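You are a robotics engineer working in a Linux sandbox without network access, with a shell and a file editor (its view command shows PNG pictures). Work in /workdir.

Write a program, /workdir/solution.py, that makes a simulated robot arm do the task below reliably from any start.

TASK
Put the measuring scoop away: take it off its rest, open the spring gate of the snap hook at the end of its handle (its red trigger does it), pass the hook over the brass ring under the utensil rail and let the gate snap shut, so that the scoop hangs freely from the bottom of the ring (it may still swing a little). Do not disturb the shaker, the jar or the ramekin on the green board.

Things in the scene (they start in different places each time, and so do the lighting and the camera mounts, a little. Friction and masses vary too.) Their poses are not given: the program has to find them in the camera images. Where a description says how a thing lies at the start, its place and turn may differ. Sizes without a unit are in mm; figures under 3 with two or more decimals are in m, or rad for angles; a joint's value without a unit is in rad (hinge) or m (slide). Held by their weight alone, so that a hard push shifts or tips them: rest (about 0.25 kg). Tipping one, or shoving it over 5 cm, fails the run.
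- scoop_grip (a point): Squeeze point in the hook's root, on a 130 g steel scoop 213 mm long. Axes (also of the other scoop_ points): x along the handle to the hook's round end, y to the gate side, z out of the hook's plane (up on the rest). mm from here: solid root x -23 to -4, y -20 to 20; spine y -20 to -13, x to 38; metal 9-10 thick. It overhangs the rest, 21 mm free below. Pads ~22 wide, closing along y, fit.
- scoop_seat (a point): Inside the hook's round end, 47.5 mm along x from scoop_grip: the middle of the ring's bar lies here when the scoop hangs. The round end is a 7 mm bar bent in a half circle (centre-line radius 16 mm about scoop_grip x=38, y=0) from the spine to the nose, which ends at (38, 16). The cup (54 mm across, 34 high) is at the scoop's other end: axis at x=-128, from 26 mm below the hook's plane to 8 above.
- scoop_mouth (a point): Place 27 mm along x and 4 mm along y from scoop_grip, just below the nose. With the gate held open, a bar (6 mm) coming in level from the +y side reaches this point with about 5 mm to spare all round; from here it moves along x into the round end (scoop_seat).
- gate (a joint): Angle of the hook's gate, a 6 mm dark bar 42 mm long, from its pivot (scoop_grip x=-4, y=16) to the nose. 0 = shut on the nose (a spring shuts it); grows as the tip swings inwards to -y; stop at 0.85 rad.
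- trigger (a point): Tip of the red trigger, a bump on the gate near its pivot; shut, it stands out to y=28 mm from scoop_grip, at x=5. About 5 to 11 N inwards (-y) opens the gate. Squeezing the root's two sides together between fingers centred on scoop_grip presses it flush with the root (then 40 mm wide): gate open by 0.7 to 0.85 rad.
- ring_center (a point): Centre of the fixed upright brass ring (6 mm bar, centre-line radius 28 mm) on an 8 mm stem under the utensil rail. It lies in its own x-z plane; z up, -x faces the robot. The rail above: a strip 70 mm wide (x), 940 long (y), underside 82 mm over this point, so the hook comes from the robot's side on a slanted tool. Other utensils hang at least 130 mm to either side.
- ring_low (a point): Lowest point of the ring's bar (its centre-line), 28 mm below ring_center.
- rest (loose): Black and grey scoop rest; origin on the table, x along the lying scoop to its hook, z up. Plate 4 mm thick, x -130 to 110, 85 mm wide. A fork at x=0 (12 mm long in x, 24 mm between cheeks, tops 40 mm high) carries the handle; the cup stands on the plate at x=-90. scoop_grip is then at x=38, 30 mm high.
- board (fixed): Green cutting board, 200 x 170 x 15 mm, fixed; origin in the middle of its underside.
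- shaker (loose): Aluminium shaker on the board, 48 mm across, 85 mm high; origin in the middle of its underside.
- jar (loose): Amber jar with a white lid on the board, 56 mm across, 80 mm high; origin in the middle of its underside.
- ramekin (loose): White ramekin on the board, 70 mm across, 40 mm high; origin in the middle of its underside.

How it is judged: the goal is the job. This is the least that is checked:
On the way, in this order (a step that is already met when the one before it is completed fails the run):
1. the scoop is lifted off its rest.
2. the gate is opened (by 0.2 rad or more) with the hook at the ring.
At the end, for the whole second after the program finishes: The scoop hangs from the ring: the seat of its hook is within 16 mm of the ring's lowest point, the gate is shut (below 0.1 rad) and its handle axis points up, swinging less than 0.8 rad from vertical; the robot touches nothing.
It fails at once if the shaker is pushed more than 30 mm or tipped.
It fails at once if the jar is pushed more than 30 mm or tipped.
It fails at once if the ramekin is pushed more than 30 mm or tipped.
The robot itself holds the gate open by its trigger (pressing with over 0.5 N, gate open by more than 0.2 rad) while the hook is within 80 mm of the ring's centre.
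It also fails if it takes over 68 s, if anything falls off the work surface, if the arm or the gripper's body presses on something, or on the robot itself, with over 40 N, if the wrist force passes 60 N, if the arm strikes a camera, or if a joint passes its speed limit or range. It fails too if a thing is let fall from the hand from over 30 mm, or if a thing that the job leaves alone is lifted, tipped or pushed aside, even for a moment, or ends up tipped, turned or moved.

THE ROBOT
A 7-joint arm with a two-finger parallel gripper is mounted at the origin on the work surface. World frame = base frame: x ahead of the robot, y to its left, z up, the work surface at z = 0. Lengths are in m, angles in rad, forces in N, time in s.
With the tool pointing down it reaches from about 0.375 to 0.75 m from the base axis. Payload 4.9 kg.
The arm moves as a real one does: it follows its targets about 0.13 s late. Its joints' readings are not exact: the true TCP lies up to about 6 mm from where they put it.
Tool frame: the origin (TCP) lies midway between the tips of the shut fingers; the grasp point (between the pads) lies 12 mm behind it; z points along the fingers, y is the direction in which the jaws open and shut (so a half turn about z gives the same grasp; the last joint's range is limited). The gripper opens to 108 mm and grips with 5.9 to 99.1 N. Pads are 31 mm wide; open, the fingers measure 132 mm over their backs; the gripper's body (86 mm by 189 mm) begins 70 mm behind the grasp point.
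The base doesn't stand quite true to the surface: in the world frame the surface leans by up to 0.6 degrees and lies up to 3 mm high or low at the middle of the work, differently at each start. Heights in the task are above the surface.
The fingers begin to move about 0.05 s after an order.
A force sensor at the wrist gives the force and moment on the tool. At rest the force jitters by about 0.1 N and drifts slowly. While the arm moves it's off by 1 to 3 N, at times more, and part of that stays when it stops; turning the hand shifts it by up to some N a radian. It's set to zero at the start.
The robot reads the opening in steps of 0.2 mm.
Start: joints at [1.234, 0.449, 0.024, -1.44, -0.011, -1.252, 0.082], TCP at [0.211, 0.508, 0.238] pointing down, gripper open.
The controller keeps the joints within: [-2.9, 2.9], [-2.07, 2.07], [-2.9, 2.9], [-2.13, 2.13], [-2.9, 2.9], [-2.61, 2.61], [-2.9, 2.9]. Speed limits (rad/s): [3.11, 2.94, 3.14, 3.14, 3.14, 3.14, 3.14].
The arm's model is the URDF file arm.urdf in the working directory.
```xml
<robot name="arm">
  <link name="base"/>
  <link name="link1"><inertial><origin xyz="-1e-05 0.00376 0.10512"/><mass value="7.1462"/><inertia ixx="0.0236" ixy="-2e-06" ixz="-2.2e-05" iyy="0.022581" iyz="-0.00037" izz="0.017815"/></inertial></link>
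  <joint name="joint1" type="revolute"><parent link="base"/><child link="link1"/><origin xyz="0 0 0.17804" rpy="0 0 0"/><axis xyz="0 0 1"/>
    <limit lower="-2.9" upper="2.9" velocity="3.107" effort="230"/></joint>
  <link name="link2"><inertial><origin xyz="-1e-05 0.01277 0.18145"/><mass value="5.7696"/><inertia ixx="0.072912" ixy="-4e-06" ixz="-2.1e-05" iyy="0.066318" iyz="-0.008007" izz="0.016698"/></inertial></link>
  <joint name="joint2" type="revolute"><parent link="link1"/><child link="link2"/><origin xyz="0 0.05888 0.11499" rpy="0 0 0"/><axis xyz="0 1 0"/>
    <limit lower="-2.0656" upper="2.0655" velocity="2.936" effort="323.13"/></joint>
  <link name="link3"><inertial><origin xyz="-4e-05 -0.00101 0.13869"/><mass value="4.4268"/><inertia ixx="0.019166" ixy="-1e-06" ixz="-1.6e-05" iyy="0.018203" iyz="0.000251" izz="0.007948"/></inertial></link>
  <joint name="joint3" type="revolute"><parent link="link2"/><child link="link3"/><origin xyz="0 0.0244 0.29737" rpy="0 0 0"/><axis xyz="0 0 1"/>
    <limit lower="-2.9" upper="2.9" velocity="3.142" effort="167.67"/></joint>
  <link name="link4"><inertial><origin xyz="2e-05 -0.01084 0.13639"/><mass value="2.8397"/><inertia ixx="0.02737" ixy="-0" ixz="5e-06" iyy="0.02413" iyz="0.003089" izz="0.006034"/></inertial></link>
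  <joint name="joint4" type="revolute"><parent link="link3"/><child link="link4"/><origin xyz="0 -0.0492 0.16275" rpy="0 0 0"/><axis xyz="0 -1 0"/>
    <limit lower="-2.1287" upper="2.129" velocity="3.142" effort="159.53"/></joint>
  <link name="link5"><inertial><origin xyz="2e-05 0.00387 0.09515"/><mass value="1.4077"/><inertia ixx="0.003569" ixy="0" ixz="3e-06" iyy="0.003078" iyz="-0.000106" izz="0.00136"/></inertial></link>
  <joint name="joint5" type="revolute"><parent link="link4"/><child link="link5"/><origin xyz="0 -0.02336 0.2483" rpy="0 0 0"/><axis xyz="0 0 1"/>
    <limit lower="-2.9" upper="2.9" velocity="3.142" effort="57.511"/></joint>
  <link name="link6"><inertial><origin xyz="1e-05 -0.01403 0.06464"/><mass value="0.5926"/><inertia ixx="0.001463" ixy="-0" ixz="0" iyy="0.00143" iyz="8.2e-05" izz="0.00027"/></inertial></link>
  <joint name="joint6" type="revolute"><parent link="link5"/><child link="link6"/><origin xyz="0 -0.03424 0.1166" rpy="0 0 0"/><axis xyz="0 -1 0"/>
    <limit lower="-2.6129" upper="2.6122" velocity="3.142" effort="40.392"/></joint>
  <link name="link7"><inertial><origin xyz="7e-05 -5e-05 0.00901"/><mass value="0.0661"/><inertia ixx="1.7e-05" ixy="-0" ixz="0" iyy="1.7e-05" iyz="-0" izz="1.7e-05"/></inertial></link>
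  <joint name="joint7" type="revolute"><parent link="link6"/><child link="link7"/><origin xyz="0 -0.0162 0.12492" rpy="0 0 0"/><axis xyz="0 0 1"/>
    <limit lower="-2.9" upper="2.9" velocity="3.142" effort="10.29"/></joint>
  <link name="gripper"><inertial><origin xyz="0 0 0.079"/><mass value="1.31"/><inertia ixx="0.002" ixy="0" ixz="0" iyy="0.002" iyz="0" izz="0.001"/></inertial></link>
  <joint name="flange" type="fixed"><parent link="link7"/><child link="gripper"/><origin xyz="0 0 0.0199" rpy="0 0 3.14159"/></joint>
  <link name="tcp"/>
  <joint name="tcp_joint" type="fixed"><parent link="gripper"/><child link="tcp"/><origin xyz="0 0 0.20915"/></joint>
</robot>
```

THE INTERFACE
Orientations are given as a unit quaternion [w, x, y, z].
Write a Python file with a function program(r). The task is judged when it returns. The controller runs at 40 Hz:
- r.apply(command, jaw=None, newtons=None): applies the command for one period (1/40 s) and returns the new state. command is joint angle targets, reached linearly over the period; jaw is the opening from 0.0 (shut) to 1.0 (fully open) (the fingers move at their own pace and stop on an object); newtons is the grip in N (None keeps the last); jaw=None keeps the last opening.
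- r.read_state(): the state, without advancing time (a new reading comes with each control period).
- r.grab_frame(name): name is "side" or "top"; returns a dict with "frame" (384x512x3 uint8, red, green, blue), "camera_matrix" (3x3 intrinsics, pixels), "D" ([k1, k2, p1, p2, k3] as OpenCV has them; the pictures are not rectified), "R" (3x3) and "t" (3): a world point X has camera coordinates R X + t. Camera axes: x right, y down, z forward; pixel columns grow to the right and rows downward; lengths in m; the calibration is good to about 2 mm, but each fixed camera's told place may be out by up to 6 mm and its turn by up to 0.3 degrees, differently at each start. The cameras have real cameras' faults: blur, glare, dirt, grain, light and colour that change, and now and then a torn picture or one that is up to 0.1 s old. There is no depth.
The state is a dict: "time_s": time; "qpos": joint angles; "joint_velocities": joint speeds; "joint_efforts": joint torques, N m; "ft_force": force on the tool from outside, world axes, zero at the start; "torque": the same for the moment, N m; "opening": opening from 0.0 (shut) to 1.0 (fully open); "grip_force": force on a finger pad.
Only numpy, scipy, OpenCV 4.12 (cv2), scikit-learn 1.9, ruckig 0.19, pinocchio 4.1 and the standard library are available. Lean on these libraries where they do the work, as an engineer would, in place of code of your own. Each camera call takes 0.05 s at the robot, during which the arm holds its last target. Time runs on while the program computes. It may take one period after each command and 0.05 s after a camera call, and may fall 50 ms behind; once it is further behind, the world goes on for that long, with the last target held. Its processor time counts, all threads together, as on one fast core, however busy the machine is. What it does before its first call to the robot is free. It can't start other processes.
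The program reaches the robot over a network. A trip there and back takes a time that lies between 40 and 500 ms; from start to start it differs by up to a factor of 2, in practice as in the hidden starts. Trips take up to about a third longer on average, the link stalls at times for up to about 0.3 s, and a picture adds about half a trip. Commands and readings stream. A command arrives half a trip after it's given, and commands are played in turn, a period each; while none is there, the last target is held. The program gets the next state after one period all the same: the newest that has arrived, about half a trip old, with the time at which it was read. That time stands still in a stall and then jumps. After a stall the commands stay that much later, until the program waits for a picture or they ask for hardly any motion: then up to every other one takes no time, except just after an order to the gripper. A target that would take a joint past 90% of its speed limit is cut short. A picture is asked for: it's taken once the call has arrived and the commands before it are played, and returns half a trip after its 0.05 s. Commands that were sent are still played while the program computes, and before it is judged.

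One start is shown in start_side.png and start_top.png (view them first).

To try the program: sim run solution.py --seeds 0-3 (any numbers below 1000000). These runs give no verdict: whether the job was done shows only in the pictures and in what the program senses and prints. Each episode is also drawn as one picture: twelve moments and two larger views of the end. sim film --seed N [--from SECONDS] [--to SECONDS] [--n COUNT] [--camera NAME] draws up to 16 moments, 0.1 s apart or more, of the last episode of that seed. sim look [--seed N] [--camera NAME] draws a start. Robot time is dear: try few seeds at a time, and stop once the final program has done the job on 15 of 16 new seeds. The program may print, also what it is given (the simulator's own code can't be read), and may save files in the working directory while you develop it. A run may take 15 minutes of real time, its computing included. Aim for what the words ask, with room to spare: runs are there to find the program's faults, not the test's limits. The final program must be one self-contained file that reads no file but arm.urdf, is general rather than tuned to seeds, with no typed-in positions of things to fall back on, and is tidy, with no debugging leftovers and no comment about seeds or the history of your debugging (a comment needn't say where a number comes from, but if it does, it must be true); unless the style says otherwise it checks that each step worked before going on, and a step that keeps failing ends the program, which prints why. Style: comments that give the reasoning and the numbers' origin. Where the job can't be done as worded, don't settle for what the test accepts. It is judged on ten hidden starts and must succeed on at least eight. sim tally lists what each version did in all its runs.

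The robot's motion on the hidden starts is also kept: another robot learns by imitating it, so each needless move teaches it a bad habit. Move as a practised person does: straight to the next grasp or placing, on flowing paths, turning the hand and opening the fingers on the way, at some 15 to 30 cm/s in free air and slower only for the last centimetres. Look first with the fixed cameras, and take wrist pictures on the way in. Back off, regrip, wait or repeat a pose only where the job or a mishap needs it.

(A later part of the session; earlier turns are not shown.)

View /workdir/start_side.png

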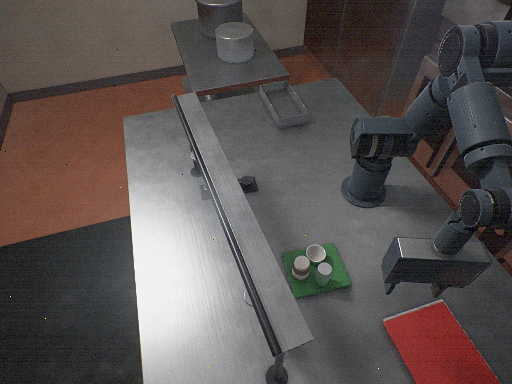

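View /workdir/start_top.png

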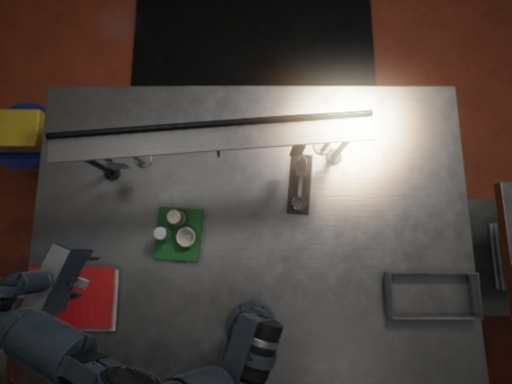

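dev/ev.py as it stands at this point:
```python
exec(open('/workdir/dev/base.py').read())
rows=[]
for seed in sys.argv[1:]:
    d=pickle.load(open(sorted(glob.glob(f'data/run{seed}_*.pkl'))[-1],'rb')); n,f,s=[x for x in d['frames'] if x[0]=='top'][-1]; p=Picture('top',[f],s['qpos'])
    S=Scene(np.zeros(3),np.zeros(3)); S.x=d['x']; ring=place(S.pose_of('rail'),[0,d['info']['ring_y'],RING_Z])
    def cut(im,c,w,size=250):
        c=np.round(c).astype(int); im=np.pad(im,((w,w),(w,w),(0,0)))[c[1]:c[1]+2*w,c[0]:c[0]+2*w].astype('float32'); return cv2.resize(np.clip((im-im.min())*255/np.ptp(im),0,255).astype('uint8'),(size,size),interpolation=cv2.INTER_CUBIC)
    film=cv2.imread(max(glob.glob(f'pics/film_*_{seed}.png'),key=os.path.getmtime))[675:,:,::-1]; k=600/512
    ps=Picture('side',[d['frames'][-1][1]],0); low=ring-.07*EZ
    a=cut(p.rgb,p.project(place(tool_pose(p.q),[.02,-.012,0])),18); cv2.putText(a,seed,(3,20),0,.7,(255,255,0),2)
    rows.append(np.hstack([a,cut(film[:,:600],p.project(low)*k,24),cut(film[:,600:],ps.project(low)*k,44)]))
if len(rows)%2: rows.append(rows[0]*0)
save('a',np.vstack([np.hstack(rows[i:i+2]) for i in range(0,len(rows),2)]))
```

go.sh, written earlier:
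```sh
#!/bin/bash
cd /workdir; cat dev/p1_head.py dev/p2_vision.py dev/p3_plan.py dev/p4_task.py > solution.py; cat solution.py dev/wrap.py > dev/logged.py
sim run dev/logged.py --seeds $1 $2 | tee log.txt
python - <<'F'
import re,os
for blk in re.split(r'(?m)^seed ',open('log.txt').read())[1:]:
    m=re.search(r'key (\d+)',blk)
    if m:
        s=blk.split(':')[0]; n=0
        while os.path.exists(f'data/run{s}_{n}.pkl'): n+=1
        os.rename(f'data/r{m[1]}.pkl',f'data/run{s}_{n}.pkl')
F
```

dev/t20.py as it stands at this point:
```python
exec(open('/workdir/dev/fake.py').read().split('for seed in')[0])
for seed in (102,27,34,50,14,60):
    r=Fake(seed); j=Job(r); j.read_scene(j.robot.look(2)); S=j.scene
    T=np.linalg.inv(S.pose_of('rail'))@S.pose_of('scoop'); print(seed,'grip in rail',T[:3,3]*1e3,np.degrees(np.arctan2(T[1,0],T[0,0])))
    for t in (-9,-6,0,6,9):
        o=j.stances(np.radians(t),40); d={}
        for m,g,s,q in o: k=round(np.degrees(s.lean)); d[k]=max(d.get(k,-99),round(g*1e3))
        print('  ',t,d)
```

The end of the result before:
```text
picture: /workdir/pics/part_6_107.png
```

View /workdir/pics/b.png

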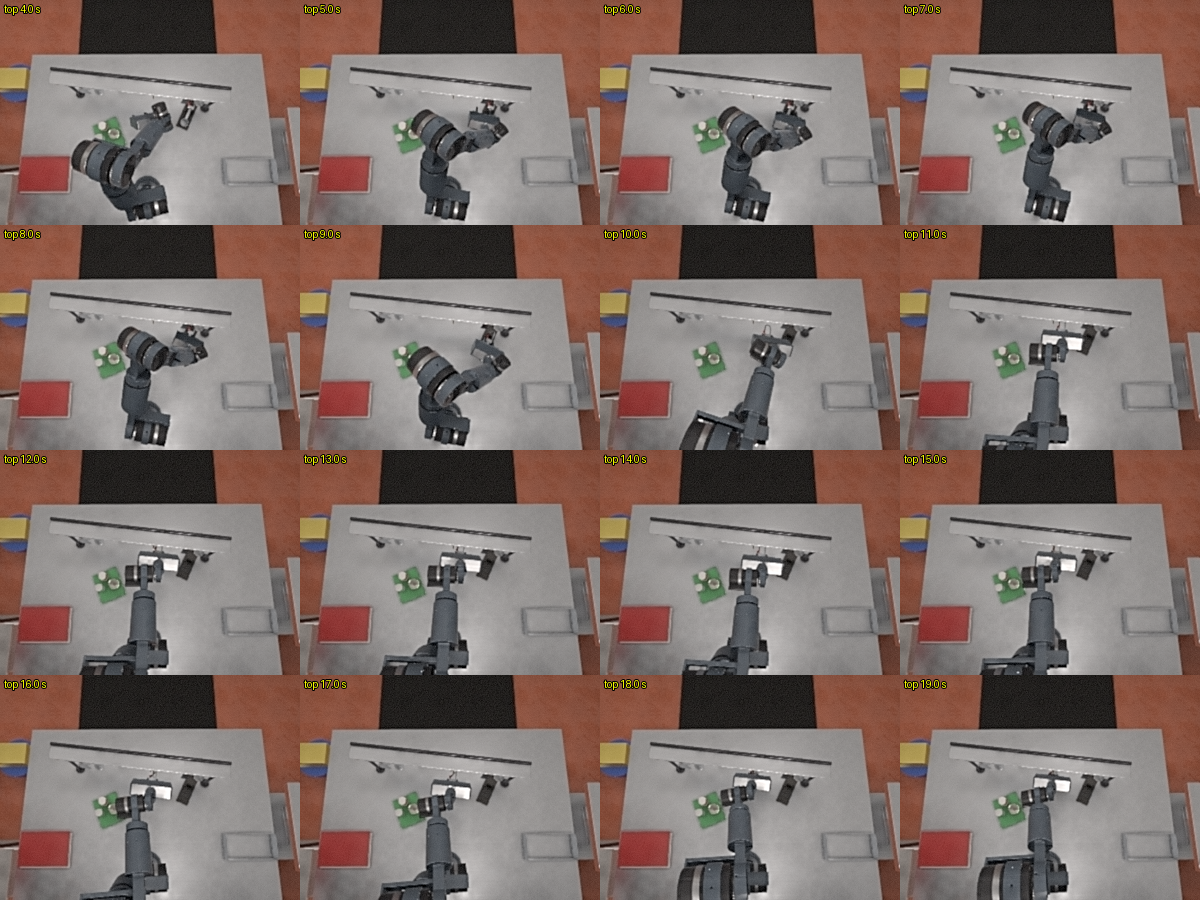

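```bash
cd /workdir && dev/go.sh 107; cat dev/tr.py; python dev/ev.py 107
```

View /workdir/pics/a.png

```text
seed 107: ran (22.17 s, 1.18 s of it while the program computed)
  peaks (forces smoothed over 0.04 s; joint_speed as a share of its limit): {'wrist_N': 10.64, 'joint_speed': 0.48}
  printed:
    The scoop hangs on the ring.
    key 500618 survey@0.0 reach@1.3 pick@5.1 sight_hand@5.1 squeeze@7.0 carry@7.8 sight_hand@10.4 thread@11.2 sight_hand@13.1 thread@13.8 turn_upright@15.9 release@19.1 end 20.8
    {'lean': 0.698, 'slant': 0.454, 'ring_y': -0.078}
    Stance(lean=np.float64(0.6981317007977318), tilt=0.0, back=np.float64(0.03188578598473664))
    held [ 4.2  0.2  1.  14.3] ['held'] hand edges [14, 17, 11, 17, 18, 23, 18, 22]
    reach: dF 4.4 jaw 71.9; sight_hand: dF 2.8 jaw 71.9; squeeze: dF 2.0 jaw 39.7; carry: dF 3.9 jaw 39.7; sight_hand: dF 1.1 jaw 39.7; thread: dF 10.7 jaw 39.7; sight_hand: dF 1.2 jaw 39.7; thread: dF 6.2 jaw 39.7; turn_upright: dF 3.7 jaw 40.0; release: dF 2.5 jaw 79.9; 
seed 107 drawn, picture: /workdir/pics/film_61_107.png
1 run
import sys
exec(open('/workdir/dev/base.py').read())
d=pickle.load(open(f'data/run{sys.argv[1]}.pkl','rb')); t0,t1=map(float,sys.argv[2:4]); st=int(sys.argv[4]) if len(sys.argv)>4 else 2
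np.set_printoptions(precision=1,suppress=True)
for q,s in d['states'][::st]:
    if t0<=s['time_s']<=t1: print('%.2f'%s['time_s'],tool_pose(q)[:3,3]*1e3,(tool_pose(s['qpos'])-tool_pose(q))[:3,3]*1e3,s['ft_force'],np.round(s['torque'],2).tolist(),'%.1f %.1f'%(s['opening']*108,s['grip_force']))
```

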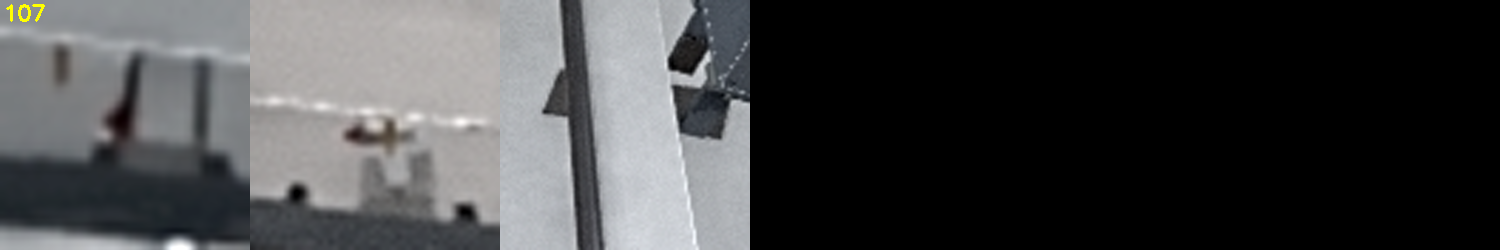

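```bash
cd /workdir && cat > dev/t21.py <<'F'
exec(open('/workdir/dev/base.py').read())
d=pickle.load(open(f'data/run{sys.argv[1]}.pkl','rb')); rows={'top':[],'side':[]}
S=Scene(np.zeros(3),np.zeros(3)); S.x=d['x']; print(S.x[S.JOINTS]*1e3,S.x[:12]*1e3,S.x[S.SCOOP]*1e3,S.x[35:].reshape(-1,6)*1e3)
G=grasp_for(d['info']['lean'])
T=np.linalg.inv(S.pose_of('rail'))@S.pose_of('scoop'); print('grip in rail',T[:3,3]*1e3,np.degrees(np.arctan2(T[1,0],T[0,0])))
for n,f,s in d['frames'][3:]:
    p=Picture(n,[f],s['qpos']); cam=S.camera_pose(p); H=tool_pose(np.array(p.q)+S.x[S.JOINTS])@np.linalg.inv(G)
    if not rows[n]: H=S.pose_of('scoop')
    c=np.round(p.project(place(H,[.015,0.01,0]),cam)).astype(int); w=24; k=10
    im=p.rgb[c[1]-w:c[1]+w,c[0]-w:c[0]+w]; im=cv2.resize(np.clip((im-im.min())*255/np.ptp(im),0,255).astype('uint8'),None,fx=k,fy=k,interpolation=cv2.INTER_CUBIC)
    a=np.radians(np.arange(-90,91,30)); pts=np.r_[np.c_[38+16*np.cos(a),16*np.sin(a),0*a],[[-4,16,0],[-4,-16,0],[-4,0,0],[16.5,20,0],[16.5,-20,0]]]/1e3
    for u in p.project(place(H,pts),cam): cv2.circle(im,tuple(np.round((u-c+w+.5)*k).astype(int)),2,(0,255,0),-1)
    rows[n].append(im)
save('a',np.vstack([np.hstack(r) for r in rows.values()]))
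F
python dev/t21.py 107_0; python dev/tr.py 107_0 6.5 19.5 4
```

View /workdir/pics/a.png

```text
[ 2.32  0.92  2.17 -0.14 -0.83  2.2  -6.74] [-2.65 -1.67 -3.92 -0.38 -3.36 -1.33 -1.84 -4.63 -2.22 -0.83  1.03  1.89] [0.47 0.05 9.58] [[ 0.26  0.24  0.36  0.08 -0.01 -0.45]
 [ 0.45  1.41  0.11  0.03  0.03  0.06]
 [-0.67 -0.41  0.19 -0.21  0.1  -0.16]
 [-0.23 -0.81  0.07 -0.23  0.09 -0.2 ]]
grip in rail [   1.85 -337.11   30.  ] -17.454755871249866
6.55 [ 534.9 -293.3   37. ] [-13.    3.4  13.6] [-2.4  0.2 -0.6] [0.26, 0.82, -0.04] 71.9 0.0
6.63 [ 538.8 -295.2   30.3] [-12.2   4.1  15.8] [-0.8  0.9 -0.6] [0.28, 0.82, -0.06] 71.9 0.0
6.76 [ 540.9 -296.2   23.6] [-7.9  3.2 15. ] [-1.6  0.4 -1.1] [0.27, 0.83, -0.04] 71.9 0.0
6.84 [ 541.3 -296.4   20. ] [-4.6  2.  13.4] [-1.9  0.4  0.8] [0.25, 0.81, -0.05] 71.9 0.0
6.95 [ 541.3 -296.5   19.2] [-1.6  0.6  6.9] [-1.6 -0.6 -1.3] [0.24, 0.8, -0.04] 71.9 0.0
7.05 [ 541.3 -296.5   19.2] [-1.   0.2  1.5] [-1.8  0.5 -1.2] [0.28, 0.85, -0.05] 71.9 0.0
7.14 [ 541.3 -296.5   19.2] [-0.9  0.  -0.4] [-1.8  0.3 -0.9] [0.27, 0.86, -0.06] 71.9 0.0
7.25 [ 541.8 -297.4   19.2] [-0.8  0.9 -0.2] [-2.   0.7 -0.2] [0.27, 0.81, -0.06] 65.3 0.0
7.36 [ 542.4 -298.8   19.2] [-1.   2.   0.1] [-2.3  0.8 -0.3] [0.27, 0.86, -0.05] 55.2 0.0
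7.46 [ 542.9 -300.1   19.2] [-0.8  1.5  0. ] [-2.  -0.5 -0.9] [0.25, 0.83, -0.07] 49.1 0.0
7.56 [ 542.9 -300.2   19.2] [-0.1  1.  -0.1] [-2.   0.1 -0.1] [0.33, 0.8, -0.05] 45.4 0.0
7.64 [ 542.9 -300.2   19.2] [0.7 0.9 0. ] [-1.6  1.  -0.9] [0.32, 0.78, -0.07] 42.5 0.1
7.75 [ 542.9 -300.2   19.2] [1.2 1.5 0. ] [-1.7  1.  -0.3] [0.38, 0.73, -0.03] 39.7 45.0
7.92 [ 542.9 -300.2   19.9] [ 0.5  0.3 -0.7] [-1.5  0.7 -0. ] [0.38, 0.72, -0.03] 39.7 45.0
8.04 [ 542.6 -300.    23.2] [ 0.5 -0.1 -3.9] [-1.8  0.4 -0.9] [0.4, 0.78, -0.02] 39.7 45.0
8.13 [ 541.  -299.2   28.9] [ 1.6 -1.3 -9.1] [-1.8  0.3 -2.1] [0.42, 0.9, -0.05] 39.7 45.0
8.24 [ 536.5 -297.1   37.1] [  5.4  -3.6 -14.5] [-1.8 -0.1 -2.2] [0.41, 0.91, -0.05] 39.7 45.0
8.33 [ 528.7 -293.4   45.8] [ 12.2  -6.7 -19. ] [-2.  -0.  -2.7] [0.42, 0.89, -0.02] 39.7 45.0
8.44 [ 517.3 -288.1   54.7] [ 19.8  -9.8 -20. ] [-0.5 -0.4 -1.1] [0.4, 0.87, -0.04] 39.7 45.0
8.53 [ 503.5 -283.6   68.5] [ 28.  -10.9 -25.5] [-1.4 -0.1 -2.5] [0.41, 0.86, -0.04] 39.7 45.0
8.62 [ 488.2 -279.6   89. ] [ 34.7 -11.2 -37.9] [-1.4  0.5 -2.3] [0.4, 0.82, -0.03] 39.7 45.0
8.74 [ 474.  -271.   106.3] [ 33.1 -13.4 -43.7] [-1.6  0.9 -3.2] [0.46, 0.97, -0.02] 39.7 45.0
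8.82 [ 464.  -256.8  117.4] [ 31.4 -23.1 -40.6] [-1.7  1.  -2.3] [0.41, 0.93, -0.04] 39.7 45.0
8.93 [ 458.3 -239.8  126.5] [ 21.8 -33.7 -28.1] [-2.1  0.7 -1.3] [0.27, 0.89, -0.08] 39.7 45.0
9.03 [ 456.7 -222.1  137. ] [ 11.7 -40.9 -23.4] [-3.3 -0.  -1.6] [0.2, 0.93, -0.11] 39.7 45.0
9.14 [ 458.1 -204.9  150.2] [  1.7 -40.7 -26.2] [-2.4  0.1 -2.6] [0.17, 0.98, -0.06] 39.7 45.0
9.22 [ 460.9 -188.4  165. ] [ -4.3 -42.6 -33.4] [-2.9  0.7 -3.1] [0.11, 0.97, -0.05] 39.7 45.0
9.33 [ 463.8 -172.7  180.2] [ -7.6 -39.6 -35.9] [-2.3  1.6 -2.7] [0.02, 0.94, -0.05] 39.7 45.0
9.43 [ 466.4 -158.   195. ] [ -8.1 -37.7 -36.7] [-1.9 -0.2 -1.2] [-0.04, 0.9, -0.05] 39.7 45.0
9.52 [ 468.8 -144.2  209.5] [ -8.1 -38.1 -38.7] [-0.3  0.9 -2.9] [-0.09, 0.84, -0.04] 39.7 45.0
9.63 [ 471.3 -131.4  224.1] [ -7.5 -33.2 -35.9] [-2.4 -0.7 -1.7] [-0.13, 0.8, -0.05] 39.7 45.0
9.74 [ 474.3 -119.4  239.3] [ -8.  -29.8 -35.4] [-1.4 -0.8 -1.7] [-0.17, 0.75, -0.05] 39.7 45.0
9.83 [ 478.2 -108.5  254.8] [ -9.8 -28.7 -37.7] [-2.8  0.3 -2.4] [-0.13, 0.72, -0.05] 39.7 45.0
9.93 [482.7 -99.2 269. ] [-11.6 -25.7 -37.1] [-2.5 -0.2 -2. ] [-0.14, 0.69, -0.05] 39.7 45.0
10.02 [487.  -91.8 280.7] [-12.9 -23.5 -35.9] [-1.4  0.4 -2.6] [-0.1, 0.66, -0.04] 39.7 45.0
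10.13 [490.2 -86.7 288.7] [-10.9 -16.4 -26.3] [-0.6 -0.3 -2.3] [-0.02, 0.62, -0.03] 39.7 45.0
10.23 [491.9 -84.1 292.7] [ -8.1 -10.6 -17.2] [-0.6 -0.3 -0.8] [0.03, 0.59, -0.04] 39.7 45.0
10.34 [492.6 -83.1 294.2] [-4.7 -5.  -8.4] [-1.1  1.1 -0.8] [0.1, 0.6, -0.03] 39.7 45.0
10.43 [492.6 -83.  294.3] [-2.6 -1.9 -3.3] [-1.8  0.2 -1. ] [0.08, 0.61, -0.04] 39.7 45.0
10.53 [492.6 -83.  294.3] [-1.4 -0.5 -0.7] [-1.8  0.2 -1.1] [0.09, 0.63, -0.04] 39.7 45.0
10.62 [492.6 -83.  294.3] [-0.9 -0.4 -0.1] [-1.7 -0.1 -1.9] [0.06, 0.63, -0.07] 39.7 45.0
11.26 [492.8 -83.  294.3] [-0.2 -0.1  0. ] [-1.6  0.  -1.6] [0.06, 0.64, -0.04] 39.7 45.0
11.36 [494.6 -82.7 293.9] [-2.  -0.4  0.4] [-1.6 -0.  -1.7] [0.07, 0.65, -0.05] 39.7 45.0
11.46 [499.3 -81.6 292.8] [-6.5 -1.5  1.5] [-1.6 -0.1 -1.7] [0.07, 0.66, -0.06] 39.7 45.0
11.55 [505.7 -78.2 291.5] [-11.6  -4.7   2.6] [-2.   0.  -1.3] [0.05, 0.68, -0.07] 39.7 45.0
11.65 [509.3 -72.8 290.8] [-11.3  -9.3   2.5] [-1.5 -0.1 -1.8] [0.03, 0.67, -0.06] 39.7 45.0
11.76 [511.1 -68.6 290.5] [ -6.8 -10.4   1.2] [-1.4 -1.3 -1.6] [0.02, 0.6, -0.05] 39.7 45.0
11.86 [512.  -65.3 290.3] [-3.6 -8.6 -0.2] [-1.1 -0.5 -2.2] [0.07, 0.61, -0.03] 39.7 45.0
11.96 [512.5 -62.3 290.3] [-2.  -7.1 -0.3] [-2.1 -0.1 -1.7] [0.09, 0.63, -0.05] 39.7 45.0
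12.03 [512.9 -59.4 290.3] [-1.3 -7.4  0.1] [-2.5 -0.5 -1.8] [0.06, 0.65, -0.06] 39.7 45.0
12.16 [513.2 -56.4 290.3] [-1.1 -7.7  0.2] [-7.8 -5.2 -0.2] [-0.98, 1.62, -0.64] 39.7 45.0
12.26 [513.  -58.6 290.3] [-1.7 -3.5 -0.8] [-11.2  -4.5   0.4] [-0.86, 2.37, -0.53] 39.7 45.0
12.35 [512.6 -61.6 290.3] [-1.2  3.3 -1.4] [-7.1  2.9 -1.4] [0.44, 1.59, 0.22] 39.7 45.0
12.45 [512.1 -64.6 290.3] [-0.4  6.6 -1.3] [-7.7 -0.6 -0.5] [-0.07, 1.73, -0.11] 39.7 45.0
12.56 [511.4 -67.7 290.4] [ 0.1  8.9 -1.5] [-8.7  4.9 -0.3] [1.08, 1.93, 0.64] 39.7 45.0
12.65 [509.9 -71.7 290.7] [ 1.1 10.4 -1.7] [-7.4  1.3 -1.2] [0.24, 1.66, 0.11] 39.7 45.0
12.75 [506.9 -76.9 291.2] [ 4.9 11.7 -1. ] [-1.3 -0.1 -1.6] [0.07, 0.59, -0.04] 39.7 45.0
12.86 [500.9 -81.  292.5] [10.1 11.5 -2.1] [-0.9  0.1 -1.4] [0.07, 0.62, -0.03] 39.7 45.0
12.95 [495.5 -82.6 293.7] [13.4  8.4 -2.8] [-1.2  0.  -1.7] [0.07, 0.61, -0.05] 39.7 45.0
13.03 [492.9 -83.  294.3] [12.2  4.4 -2.5] [-1.7 -0.8 -1.2] [0.03, 0.6, -0.05] 39.7 45.0
13.15 [492.6 -83.  294.3] [ 5.3  0.7 -1. ] [-1.8  0.  -2.1] [0.03, 0.69, -0.08] 39.7 45.0
13.25 [492.6 -83.  294.3] [1.7 0.1 0.5] [-2.4  0.  -1.1] [0.06, 0.68, -0.04] 39.7 45.0
13.86 [492.7 -83.  294.3] [0.  0.  0.1] [-1.7 -0.1 -1.5] [0.06, 0.66, -0.04] 39.7 45.0
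13.96 [493.7 -82.8 294.1] [-1.1 -0.2  0.3] [-1.7  0.1 -1.3] [0.06, 0.65, -0.04] 39.7 45.0
14.07 [497.6 -81.7 293.1] [-4.9 -1.3  1.2] [-1.4 -0.3 -1.6] [0.06, 0.63, -0.04] 39.7 45.0
14.15 [503.4 -78.  291.7] [-10.6  -5.    1.9] [-2. -0. -1.] [0.07, 0.68, -0.05] 39.7 45.0
14.27 [506.8 -72.7 291. ] [-10.4  -9.6   1.8] [-2.1 -0.5 -1.5] [0.02, 0.66, -0.07] 39.7 45.0
14.34 [508.4 -68.6 290.7] [ -7.9 -11.7   1.3] [-1.6 -0.7 -1.4] [0.02, 0.62, -0.07] 39.7 45.0
14.47 [509.2 -65.4 290.6] [-3.5 -8.4 -0.3] [-1.4 -0.  -1.7] [0.08, 0.6, -0.04] 39.7 45.0
14.56 [509.7 -62.4 290.5] [-2.  -7.1 -0.4] [-1.   1.3 -1.7] [0.09, 0.62, -0.04] 39.7 45.0
14.66 [510.  -59.5 290.5] [-0.9 -6.6  0.1] [-1.6  0.6 -1.7] [0.07, 0.62, -0.05] 39.7 45.0
14.76 [510.2 -56.5 290.6] [-0.2 -6.7  0.3] [-1.6  0.1 -1.2] [0.07, 0.62, -0.06] 39.7 45.0
14.85 [510.3 -53.5 290.6] [-0.2 -7.  -0.2] [-1.4  0.4 -1.6] [0.08, 0.64, -0.06] 39.7 45.0
14.97 [510.4 -50.5 290.7] [-0.1 -6.9 -0.4] [-2.2 -2.6 -1.5] [-0.56, 0.72, -0.46] 39.7 45.0
15.07 [510.4 -47.5 290.8] [-0.2 -7.7 -0.3] [-2.1 -4.  -1.3] [-0.78, 0.75, -0.59] 39.7 45.0
15.15 [510.1 -44.5 290.9] [ 0.2 -8.2 -0.3] [-2.7 -5.  -0.8] [-0.92, 0.85, -0.69] 39.7 45.0
15.27 [509.2 -41.6 291.2] [ 0.9 -7.5 -0.5] [-3.4 -5.5 -1.4] [-1.01, 0.99, -0.75] 39.7 45.0
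15.37 [507.5 -39.3 291.7] [ 2.3 -6.9 -1. ] [-4.7 -5.4 -1.5] [-0.96, 1.13, -0.73] 39.7 45.0
15.47 [505.2 -37.5 292.3] [ 3.8 -5.7 -1.5] [-4.5 -4.8 -0.8] [-0.88, 1.16, -0.69] 39.7 45.0
15.57 [502.6 -36.2 293. ] [ 4.9 -4.3 -1.8] [-4.5 -4.4 -0.7] [-0.76, 1.15, -0.62] 39.7 45.0
15.67 [499.9 -35.1 293.7] [ 5.6 -3.3 -1.9] [-4.  -3.6 -1.4] [-0.66, 1.09, -0.55] 39.7 45.0
15.77 [497.6 -34.2 294.3] [ 5.5 -2.5 -1.5] [-3.7 -2.5 -1.4] [-0.58, 1.03, -0.53] 39.7 45.0
15.87 [496.8 -33.8 294.5] [ 3.8 -1.5 -0.9] [-2.8 -2.9 -1.4] [-0.53, 0.99, -0.48] 39.7 45.0
15.96 [496.7 -33.8 294.5] [ 1.8 -0.6 -0.2] [-3.2 -2.5 -1.3] [-0.48, 0.96, -0.48] 39.7 45.0
16.07 [496.5 -33.7 293.4] [ 0.7 -0.   1.4] [-3.7 -2.7 -1.3] [-0.44, 0.94, -0.45] 40.0 14.0
16.15 [495.9 -33.7 290.2] [ 1.1 -0.   4.5] [-3.2 -2.5 -1.1] [-0.46, 0.85, -0.42] 40.0 14.0
16.24 [495.3 -33.6 285.6] [ 1.2 -0.2  8.5] [-3.7 -2.8 -0.9] [-0.42, 0.88, -0.41] 40.0 14.0
16.36 [495.2 -33.6 279. ] [ 0.9  0.  12.8] [-4.3 -2.   0.2] [-0.41, 0.88, -0.39] 40.0 14.0
16.47 [495.9 -33.7 272. ] [-0.4  0.5 15.2] [-3.6 -2.6 -1.2] [-0.36, 1.0, -0.39] 40.0 14.0
16.55 [497.5 -33.9 265.2] [-2.3  0.7 16.8] [-3.  -2.  -0.2] [-0.33, 0.99, -0.38] 40.0 14.0
16.66 [499.9 -34.1 258.6] [-4.4  0.8 15.6] [-4.3 -2.   0.7] [-0.31, 0.84, -0.32] 40.0 14.0
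16.75 [503.1 -34.5 252.4] [-6.1  1.  15.8] [-4.3 -1.3 -1. ] [-0.31, 0.86, -0.35] 40.0 14.0
16.87 [506.9 -35.  246.6] [-7.7  1.3 13.6] [-3.9 -2.7 -0.9] [-0.3, 1.03, -0.37] 40.0 14.0
16.97 [511.4 -35.5 241.2] [-9.3  1.6 12.5] [-4.3 -1.7 -0.8] [-0.28, 1.06, -0.36] 40.0 14.0
17.05 [516.4 -36.1 236.4] [-11.2   1.8  12.5] [-4.4 -1.4 -0.5] [-0.28, 1.07, -0.36] 40.0 14.0
17.16 [521.8 -36.7 232. ] [-12.2   1.6  10.8] [-5.4 -2.6 -1.2] [-0.26, 1.21, -0.38] 40.0 14.0
17.25 [527.6 -37.4 228. ] [-14.1   1.5   9.6] [-4.4 -1.8 -1.9] [-0.25, 1.2, -0.36] 40.0 14.0
17.37 [533.4 -38.1 224.3] [-13.7   1.1   8.3] [-4.7 -1.2 -2.6] [-0.26, 1.32, -0.36] 40.0 14.0
17.47 [539.4 -38.8 221.1] [-13.9   1.    7.6] [-4.9 -3.  -2.5] [-0.29, 1.32, -0.39] 40.0 14.0
17.56 [544.7 -39.5 218.5] [-13.7   1.3   6.7] [-4.7 -2.5 -2.5] [-0.27, 1.3, -0.38] 40.0 14.0
17.65 [547.7 -39.9 215. ] [-11.3   1.2   7.1] [-4.7 -2.8 -3.3] [-0.25, 1.39, -0.37] 40.0 14.0
17.76 [548.6 -40.  211.4] [-5.9  0.6  7.8] [-4.1 -2.8 -3.7] [-0.27, 1.26, -0.38] 40.0 14.0
17.87 [548.1 -40.  208.4] [-0.8  0.2  7.6] [-3.2 -3.1 -1.6] [-0.39, 0.86, -0.42] 40.2 14.0
17.97 [547.6 -39.9 206.4] [1.9 0.2 6.7] [-2.3 -2.5 -2.1] [-0.3, 0.77, -0.35] 40.2 14.0
18.06 [547.5 -39.9 206.1] [ 1.7 -0.   4.2] [-2.7 -1.7 -1.4] [-0.25, 0.8, -0.34] 40.2 14.0
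18.17 [547.5 -39.9 206.1] [ 0.8 -0.   1.6] [-2.5 -1.7 -1. ] [-0.22, 0.66, -0.29] 40.2 14.0
18.27 [547.5 -39.9 206.1] [0.4 0.1 0.7] [-2.8 -1.8 -0.8] [-0.22, 0.69, -0.28] 40.2 14.0
18.36 [547.5 -39.9 206.1] [0.4 0.2 0.5] [-2.8 -1.6 -0.5] [-0.2, 0.67, -0.27] 40.2 14.0
18.47 [547.4 -39.9 205.6] [0.4 0.1 0.9] [-2.6 -1.4 -0.5] [-0.18, 0.67, -0.25] 40.2 14.0
18.56 [547.1 -39.9 204.6] [0.6 0.1 1.8] [-2.6 -1.5 -0.5] [-0.17, 0.69, -0.25] 40.2 14.0
18.66 [546.9 -39.9 203.6] [ 0.7 -0.   2.3] [-3.1 -1.5 -0.6] [-0.17, 0.68, -0.23] 40.2 14.0
18.76 [546.6 -39.8 202.6] [ 0.6 -0.   2.3] [-3.  -1.5 -1.1] [-0.13, 0.73, -0.23] 40.2 14.0
18.86 [546.4 -39.8 201.6] [0.6 0.  2.3] [-2.6 -1.1 -1.2] [-0.1, 0.73, -0.2] 40.2 14.0
18.97 [546.1 -39.8 200.6] [0.7 0.1 2.3] [-2.5 -0.7 -0.6] [-0.05, 0.65, -0.14] 40.2 14.0
19.07 [545.9 -39.8 199.6] [0.8 0.3 2.4] [-2.1  0.4  0.2] [0.11, 0.52, -0.0] 40.0 14.0
19.15 [545.8 -39.8 199.3] [0.9 0.3 2.1] [-2.2  0.1  0.5] [0.09, 0.45, -0.0] 40.0 14.0
19.26 [545.8 -39.8 199.3] [0.5 0.2 0.9] [-1.8 -0.1  0.7] [0.08, 0.48, -0.01] 40.0 14.0
19.35 [545.8 -39.8 199.3] [-0.1  0.1 -0. ] [-1.5  0.5 -0.7] [0.07, 0.63, -0.04] 47.2 0.0
19.47 [545.8 -39.8 199.3] [ 0.   0.1 -0.1] [-1.3  0.1 -0.3] [0.07, 0.57, -0.05] 62.1 0.0
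```

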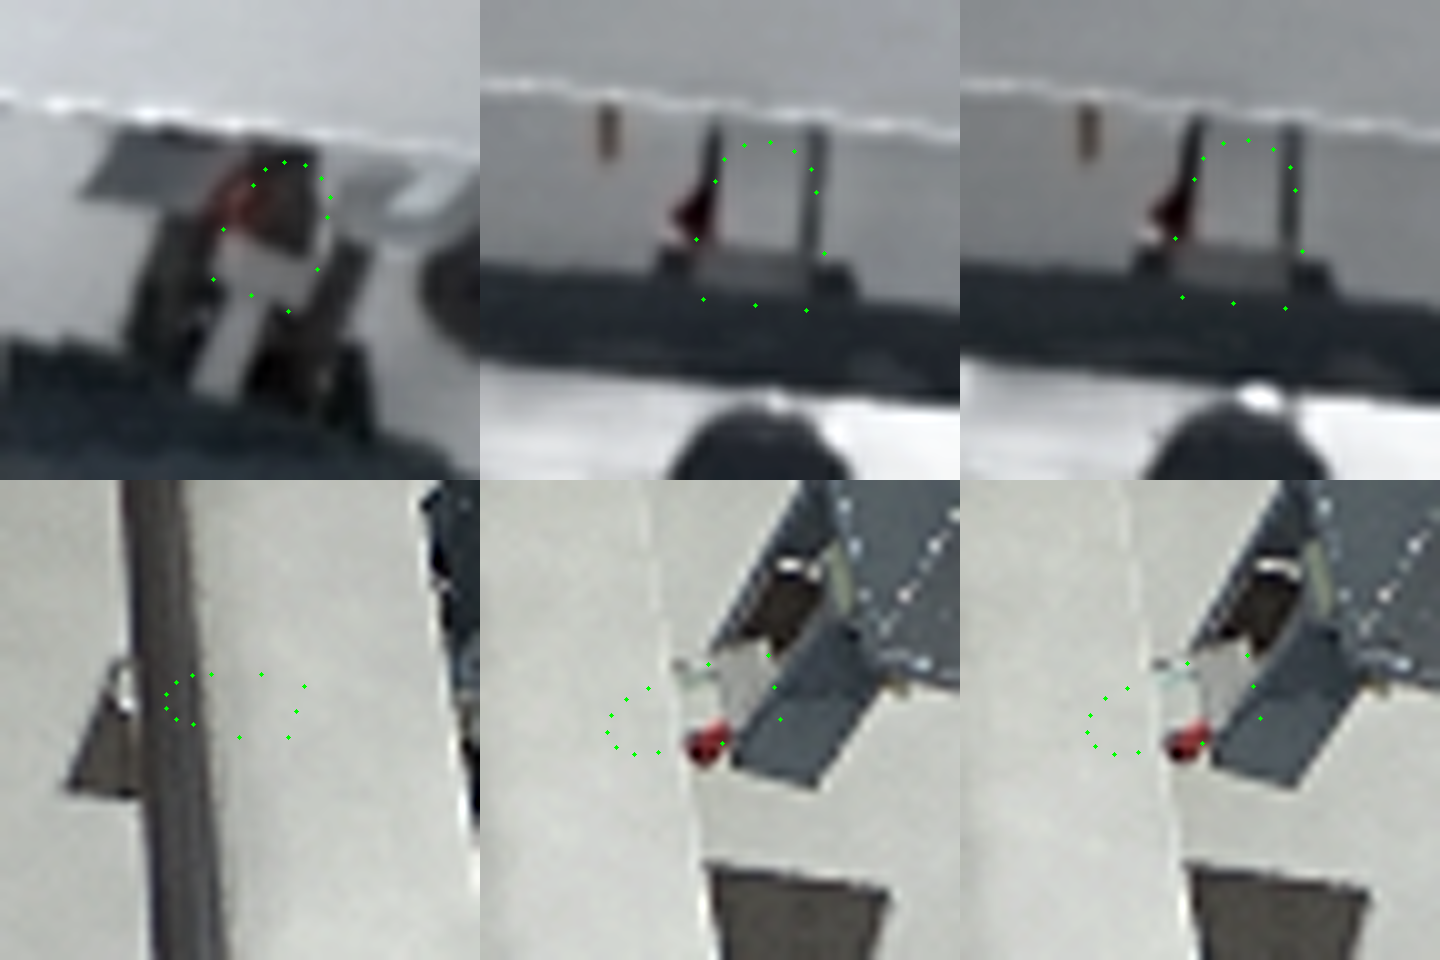

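```bash
cd /workdir && cat > dev/t22.py <<'F'
exec(open('/workdir/dev/base.py').read())
d=pickle.load(open('data/run107_0.pkl','rb')); F=d['frames']
pickle.dump({'top':[F[0][1],F[1][1]],'side':[F[2][1]]},open('data/s107.pkl','wb'))
P=[Picture('top',[F[0][1],F[1][1]],Q0),Picture('side',[F[2][1]],Q0)]
r0=find_rest(P[0]); S=Scene(find_rail(P),r0); S.fit(P,('rail','rest','scoop')); print(r0*1e3,S.x[S.REST]*1e3,[S.agreeing(P[0],t) for t in ('rail','rest','scoop')])
o=[]
for p in P:
    cam=S.camera_pose(p); c=np.round(p.project(S.pose_of('rest')[:3,3],cam)).astype(int); w=50;k=8
    im=p.rgb[c[1]-w:c[1]+w,c[0]-w:c[0]+w]; im=cv2.resize(np.clip((im-im.min())*255/np.ptp(im),0,255).astype('uint8'),None,fx=k,fy=k,interpolation=cv2.INTER_CUBIC)
    for t,col in (('rest',(0,255,0)),('scoop',(0,255,255))):
        T=S.pose_of(t); pts=np.concatenate([a for a,_ in OUTLINES[t](local(T,cam[:3,3]))])
        for u in p.project(place(T,pts),cam): cv2.circle(im,tuple(np.round((u-c+w+.5)*k).astype(int)),1,col,-1)
    o.append(im)
save('a',np.hstack(o))
for f in sorted(glob.glob('data/run*.pkl')):
    d=pickle.load(open(f,'rb')); m=[(n,i) for n,i,_ in d['marks']]
    for (n,i),(_,i2) in zip(m,m[1:]):
        if n=='squeeze': print(f[8:-4],' '.join('%.1f:%.1f'%(s['opening']*108,s['grip_force']) for _,s in d['states'][i:i2] if 40.5<s['opening']*108<49))
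F
python dev/t22.py
```

View /workdir/pics/a.png

```text
[ 494.09 -284.18 -430.8 ] [ 503.95 -283.25 -434.26] [39, 12, 6]
102_0 48.7:0.2 48.4:1.3 47.5:6.4 47.0:6.9 45.6:6.7 44.7:7.2 44.0:7.8 43.0:8.6 43.0:8.6 43.0:8.6 43.0:8.6 43.0:8.6 43.0:8.6 43.0:8.6 43.0:8.6 43.0:8.6 43.0:8.6
107_0 48.4:0.0 47.7:0.0 46.8:0.0 45.4:0.0 44.9:0.0 44.0:0.0 43.0:0.0 42.5:0.1 41.8:0.1 40.7:0.0
27_0 48.4:1.3 47.5:6.5 46.8:6.4 45.8:6.9 44.4:7.9 44.0:7.5 43.2:7.9 42.3:8.5 41.8:9.1 41.1:9.8
34_0 48.4:0.2 47.5:5.9 46.8:6.6 45.6:7.1 44.9:7.5 44.7:7.4 44.0:8.1 42.8:13.4 42.1:14.2 42.1:14.2 41.6:13.6 40.9:14.0
47_0 48.7:0.1 47.7:5.9 47.0:7.1 46.5:6.2 45.4:7.6 44.4:7.9 44.0:7.4 43.2:8.0 42.8:9.0 42.1:11.0
48_0 48.7:0.0 47.7:5.8 47.0:6.8 46.1:7.2 45.6:6.6 44.9:7.1 44.2:7.5 43.2:8.1 42.1:11.1 41.1:13.0 40.9:12.8
50_0 48.7:0.1 47.2:6.5 46.5:6.3 45.6:6.8 44.9:7.1 44.2:7.6 43.2:7.9 42.3:8.4 41.6:9.7 40.7:12.5
51_0 48.7:0.0 47.5:6.7 47.0:6.1 47.0:5.9 46.3:6.6 45.4:6.6 44.7:7.1 43.2:8.2 43.2:8.2 42.8:9.6 41.1:13.4 40.7:13.0
60_0 48.2:0.7 47.2:6.3 46.5:6.4 45.8:7.0 44.9:7.4 44.0:7.8 43.2:8.2 42.3:9.0 41.8:10.3 40.9:12.6
66_0 47.7:3.1 47.0:7.4 46.8:7.2 45.8:7.3 44.9:7.8 44.2:8.2 43.5:8.6 42.8:9.2 42.1:9.8
66_1 48.7:0.1 47.7:3.3 46.1:7.6 45.4:8.0 44.9:7.8 44.2:8.2 43.5:8.6 42.5:9.1 41.8:9.7 41.1:10.5
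67_0 48.9:0.1 48.2:2.3 47.5:6.3 46.8:6.7 46.3:6.2 45.6:6.7 44.7:7.0 43.2:8.2 42.5:8.7 42.1:9.3 41.1:10.1
```

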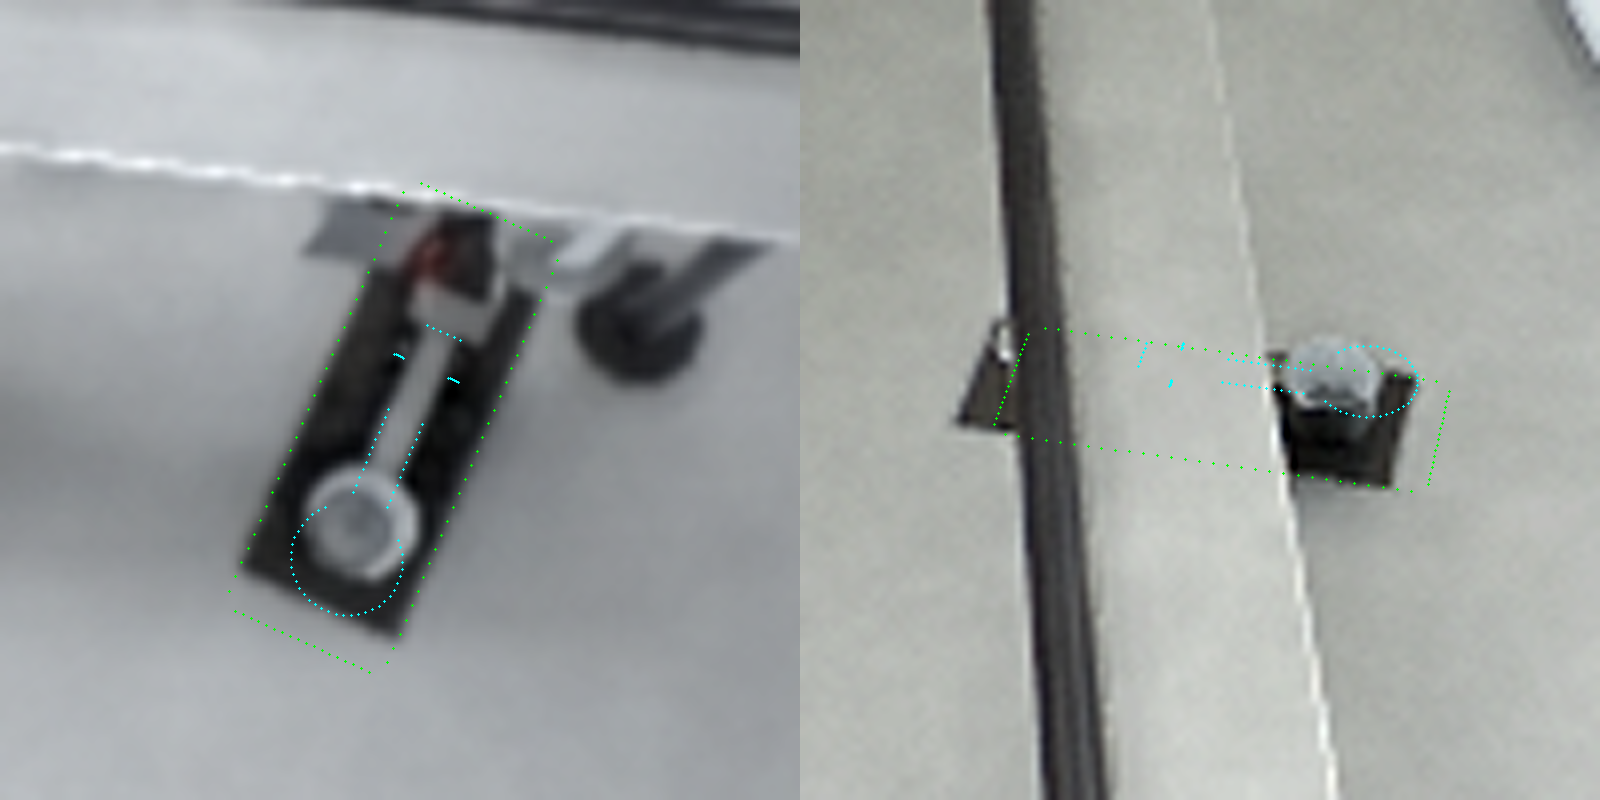

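```bash
cd /workdir && ls data | tr '\n' ' '; ls -d */; grep -l look dev/t1[0-7].py; for f in dev/t14.py dev/t15.py dev/t16.py dev/t17.py; do echo "== $f"; cat $f; done
```

```text
look run0_0.pkl run102_0.pkl run107_0.pkl run11_0.pkl run1_0.pkl run1_1.pkl run27_0.pkl run2_0.pkl run2_1.pkl run34_0.pkl run47_0.pkl run48_0.pkl run50_0.pkl run51_0.pkl run60_0.pkl run66_0.pkl run66_1.pkl run67_0.pkl run6_0.pkl runcal2.pkl s0.pkl s1.pkl s10.pkl s102.pkl s107.pkl s11.pkl s14.pkl s18.pkl s2.pkl s21.pkl s24.pkl s27.pkl s3.pkl s34.pkl s36.pkl s37.pkl s4.pkl s41.pkl s47.pkl s48.pkl s5.pkl s50.pkl s51.pkl s59.pkl s6.pkl s60.pkl s62.pkl s66.pkl s67.pkl s7.pkl s8.pkl s9.pkl data/
dev/
pics/
dev/t10.py
dev/t11.py
dev/t13.py
== dev/t14.py
exec(open('/workdir/dev/fake.py').read().split("if __name__=='__main__':\n  for")[0])
Job.choose_lean=Job.choose_slant=lambda s:0
for seed in (67,34,60,18,14,27,59,50,66):
    j=Job(Fake(seed)); j.survey(); print(seed); O=j.obstacles; body=hand_balls(.072)
    for sw in (-1.2,-.9,-.6,-.3,0,.3,.6,.9,1.2):
        best=(-1,)
        for lean in np.radians(np.arange(0,50,2)):
            g=[j.grasp_pose(lean,s) for s in (0,1)]; poses=g+[pose(.025*EZ)@g[1]]
            q=facing(poses[0]); q[0]-=sw*.7; q[2]=sw
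            qs=track(poses,q,sw)
            if all(map(reachable,poses,qs)):
                c=O.clearance(qs,body,7)
                if c>best[0]: best=(c,lean,qs)
        if best[0]>-1:
            gp=O.gaps(arm_balls(np.array([link_poses(q) for q in best[2]]),body),body[:,4],7)[0]; i=np.unravel_index(gp.argmin(),gp.shape)
            print('  ',sw,'gap %.0f lean %.0f'%(best[0]*1e3,np.degrees(best[1])),best[2][0],i[0],body[i[1]]*[1,1e3,1e3,1e3,1e3])
== dev/t15.py
exec(open('/workdir/dev/an.py').read())
import glob
V=[]
for s in sorted(int(f[6:-4]) for f in glob.glob('data/s*.pkl')):
    P=pics(s); S=Scene(find_rail(P),find_rest(P[0])); S.fit(P,['rail','rest','scoop'],[4,3,2,1.5])
    for p in P:
        g=np.log(cv2.GaussianBlur(p.grey,(0,0),.5)+10); V.append((S,p,np.minimum(np.hypot(cv2.Sobel(g,-1,1,0),cv2.Sobel(g,-1,0,1)),.6)))
def avg(X):
    a=0;n=1e-3
    for S,p,g in V:
        R=S.pose_of('rail'); cam=S.camera_pose(p); px=p.project(place(R,X),cam)
        m=~behind_box(local(R,cam[:3,3]),X,np.array([-.039,-.48,.37]),np.array([.06,.48,.38]))&(px[...,1]<380)
        a=a+sample(g,px)*m; n=n+m
    im=cv2.cvtColor(np.clip(a/n*600,0,255).astype('uint8'),cv2.COLOR_GRAY2RGB); im[::50,::5]=(255,255,0); im[::5,::50]=(255,255,0); return im
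cols=[]
for y0 in (.45,-.2):
    i,j=np.mgrid[:250,:250]*.001
    cols.append(np.hstack([avg(np.stack([0*i+x,y0-j,.35-i],-1)) for x in (-.01,0,.01)]))
r=[np.hstack(cols)]
i,j=np.mgrid[:150,:250]*.001
for zs in ((.13,.14,.15),(.16,.17,.18),(.19,.2,.21)):
    r.append(np.hstack([avg(np.stack([.1-i,y0-j,0*i+z],-1)) for y0 in (.45,-.2) for z in zs]))
save('a',np.vstack(r))
== dev/t16.py
exec(open('/workdir/dev/base.py').read())
d=pickle.load(open('data/run66_0.pkl','rb')); S=Scene(np.zeros(3),np.zeros(3)); S.x=d['x']; p=Picture('top',[d['frames'][0][1]],Q0)
i,j=np.mgrid[:300,:300]*.001
X=place(S.pose_of('rail'),np.stack([-i,d['info']['ring_y']+.15-j,0*i+.095],-1)); im=np.clip(sample(p.rgb,p.project(X,S.camera_pose(p)))*1.5,0,255).astype('uint8'); im[::50,::4]=255; im[::4,::50]=255
f=cv2.imread('pics/film_42_66.png')[...,::-1]
save('a',np.hstack([cv2.resize(im,(600,600)),cv2.resize(f[130:180,140:190],(450,600),interpolation=cv2.INTER_CUBIC),cv2.resize(f[580:630,1040:1090],(450,600),interpolation=cv2.INTER_CUBIC)]))
== dev/t17.py
exec(open('/workdir/dev/base.py').read())
rows=[]
for seed in (51,27):
    d=pickle.load(open(f'data/run{seed}_0.pkl','rb')); S=Scene(np.zeros(3),np.zeros(3)); S.x=d['x']; row=[]
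    i,j=np.mgrid[:300,:190]*.001+0; i=i*1.0
    for n,f,s in d['frames'][-8:]:
        p=Picture('side',[f],Q0); X=place(S.pose_of('rail'),np.stack([(j-.095)*1.3,0*i+d['info']['ring_y'],RING_Z+.04-i*1.0],-1))
        im=cv2.remap(p.rgb,p.project(X,S.camera_pose(p)).astype('float32'),None,cv2.INTER_CUBIC); im=np.clip(im*1.3,0,255).astype('uint8'); im=cv2.resize(im,(371,450))
        for a in (-30,-15,0,15,30):
            for t in np.arange(.06,.24,.015): cv2.circle(im,(int(185+1500*t*np.sin(np.radians(a))),int(60+1500*t*np.cos(np.radians(a)))),1,(255,255,0),-1)
        row.append(im)
    rows+=[np.hstack(row[:4]),np.hstack(row[4:])]
save('a',np.vstack(rows))
```

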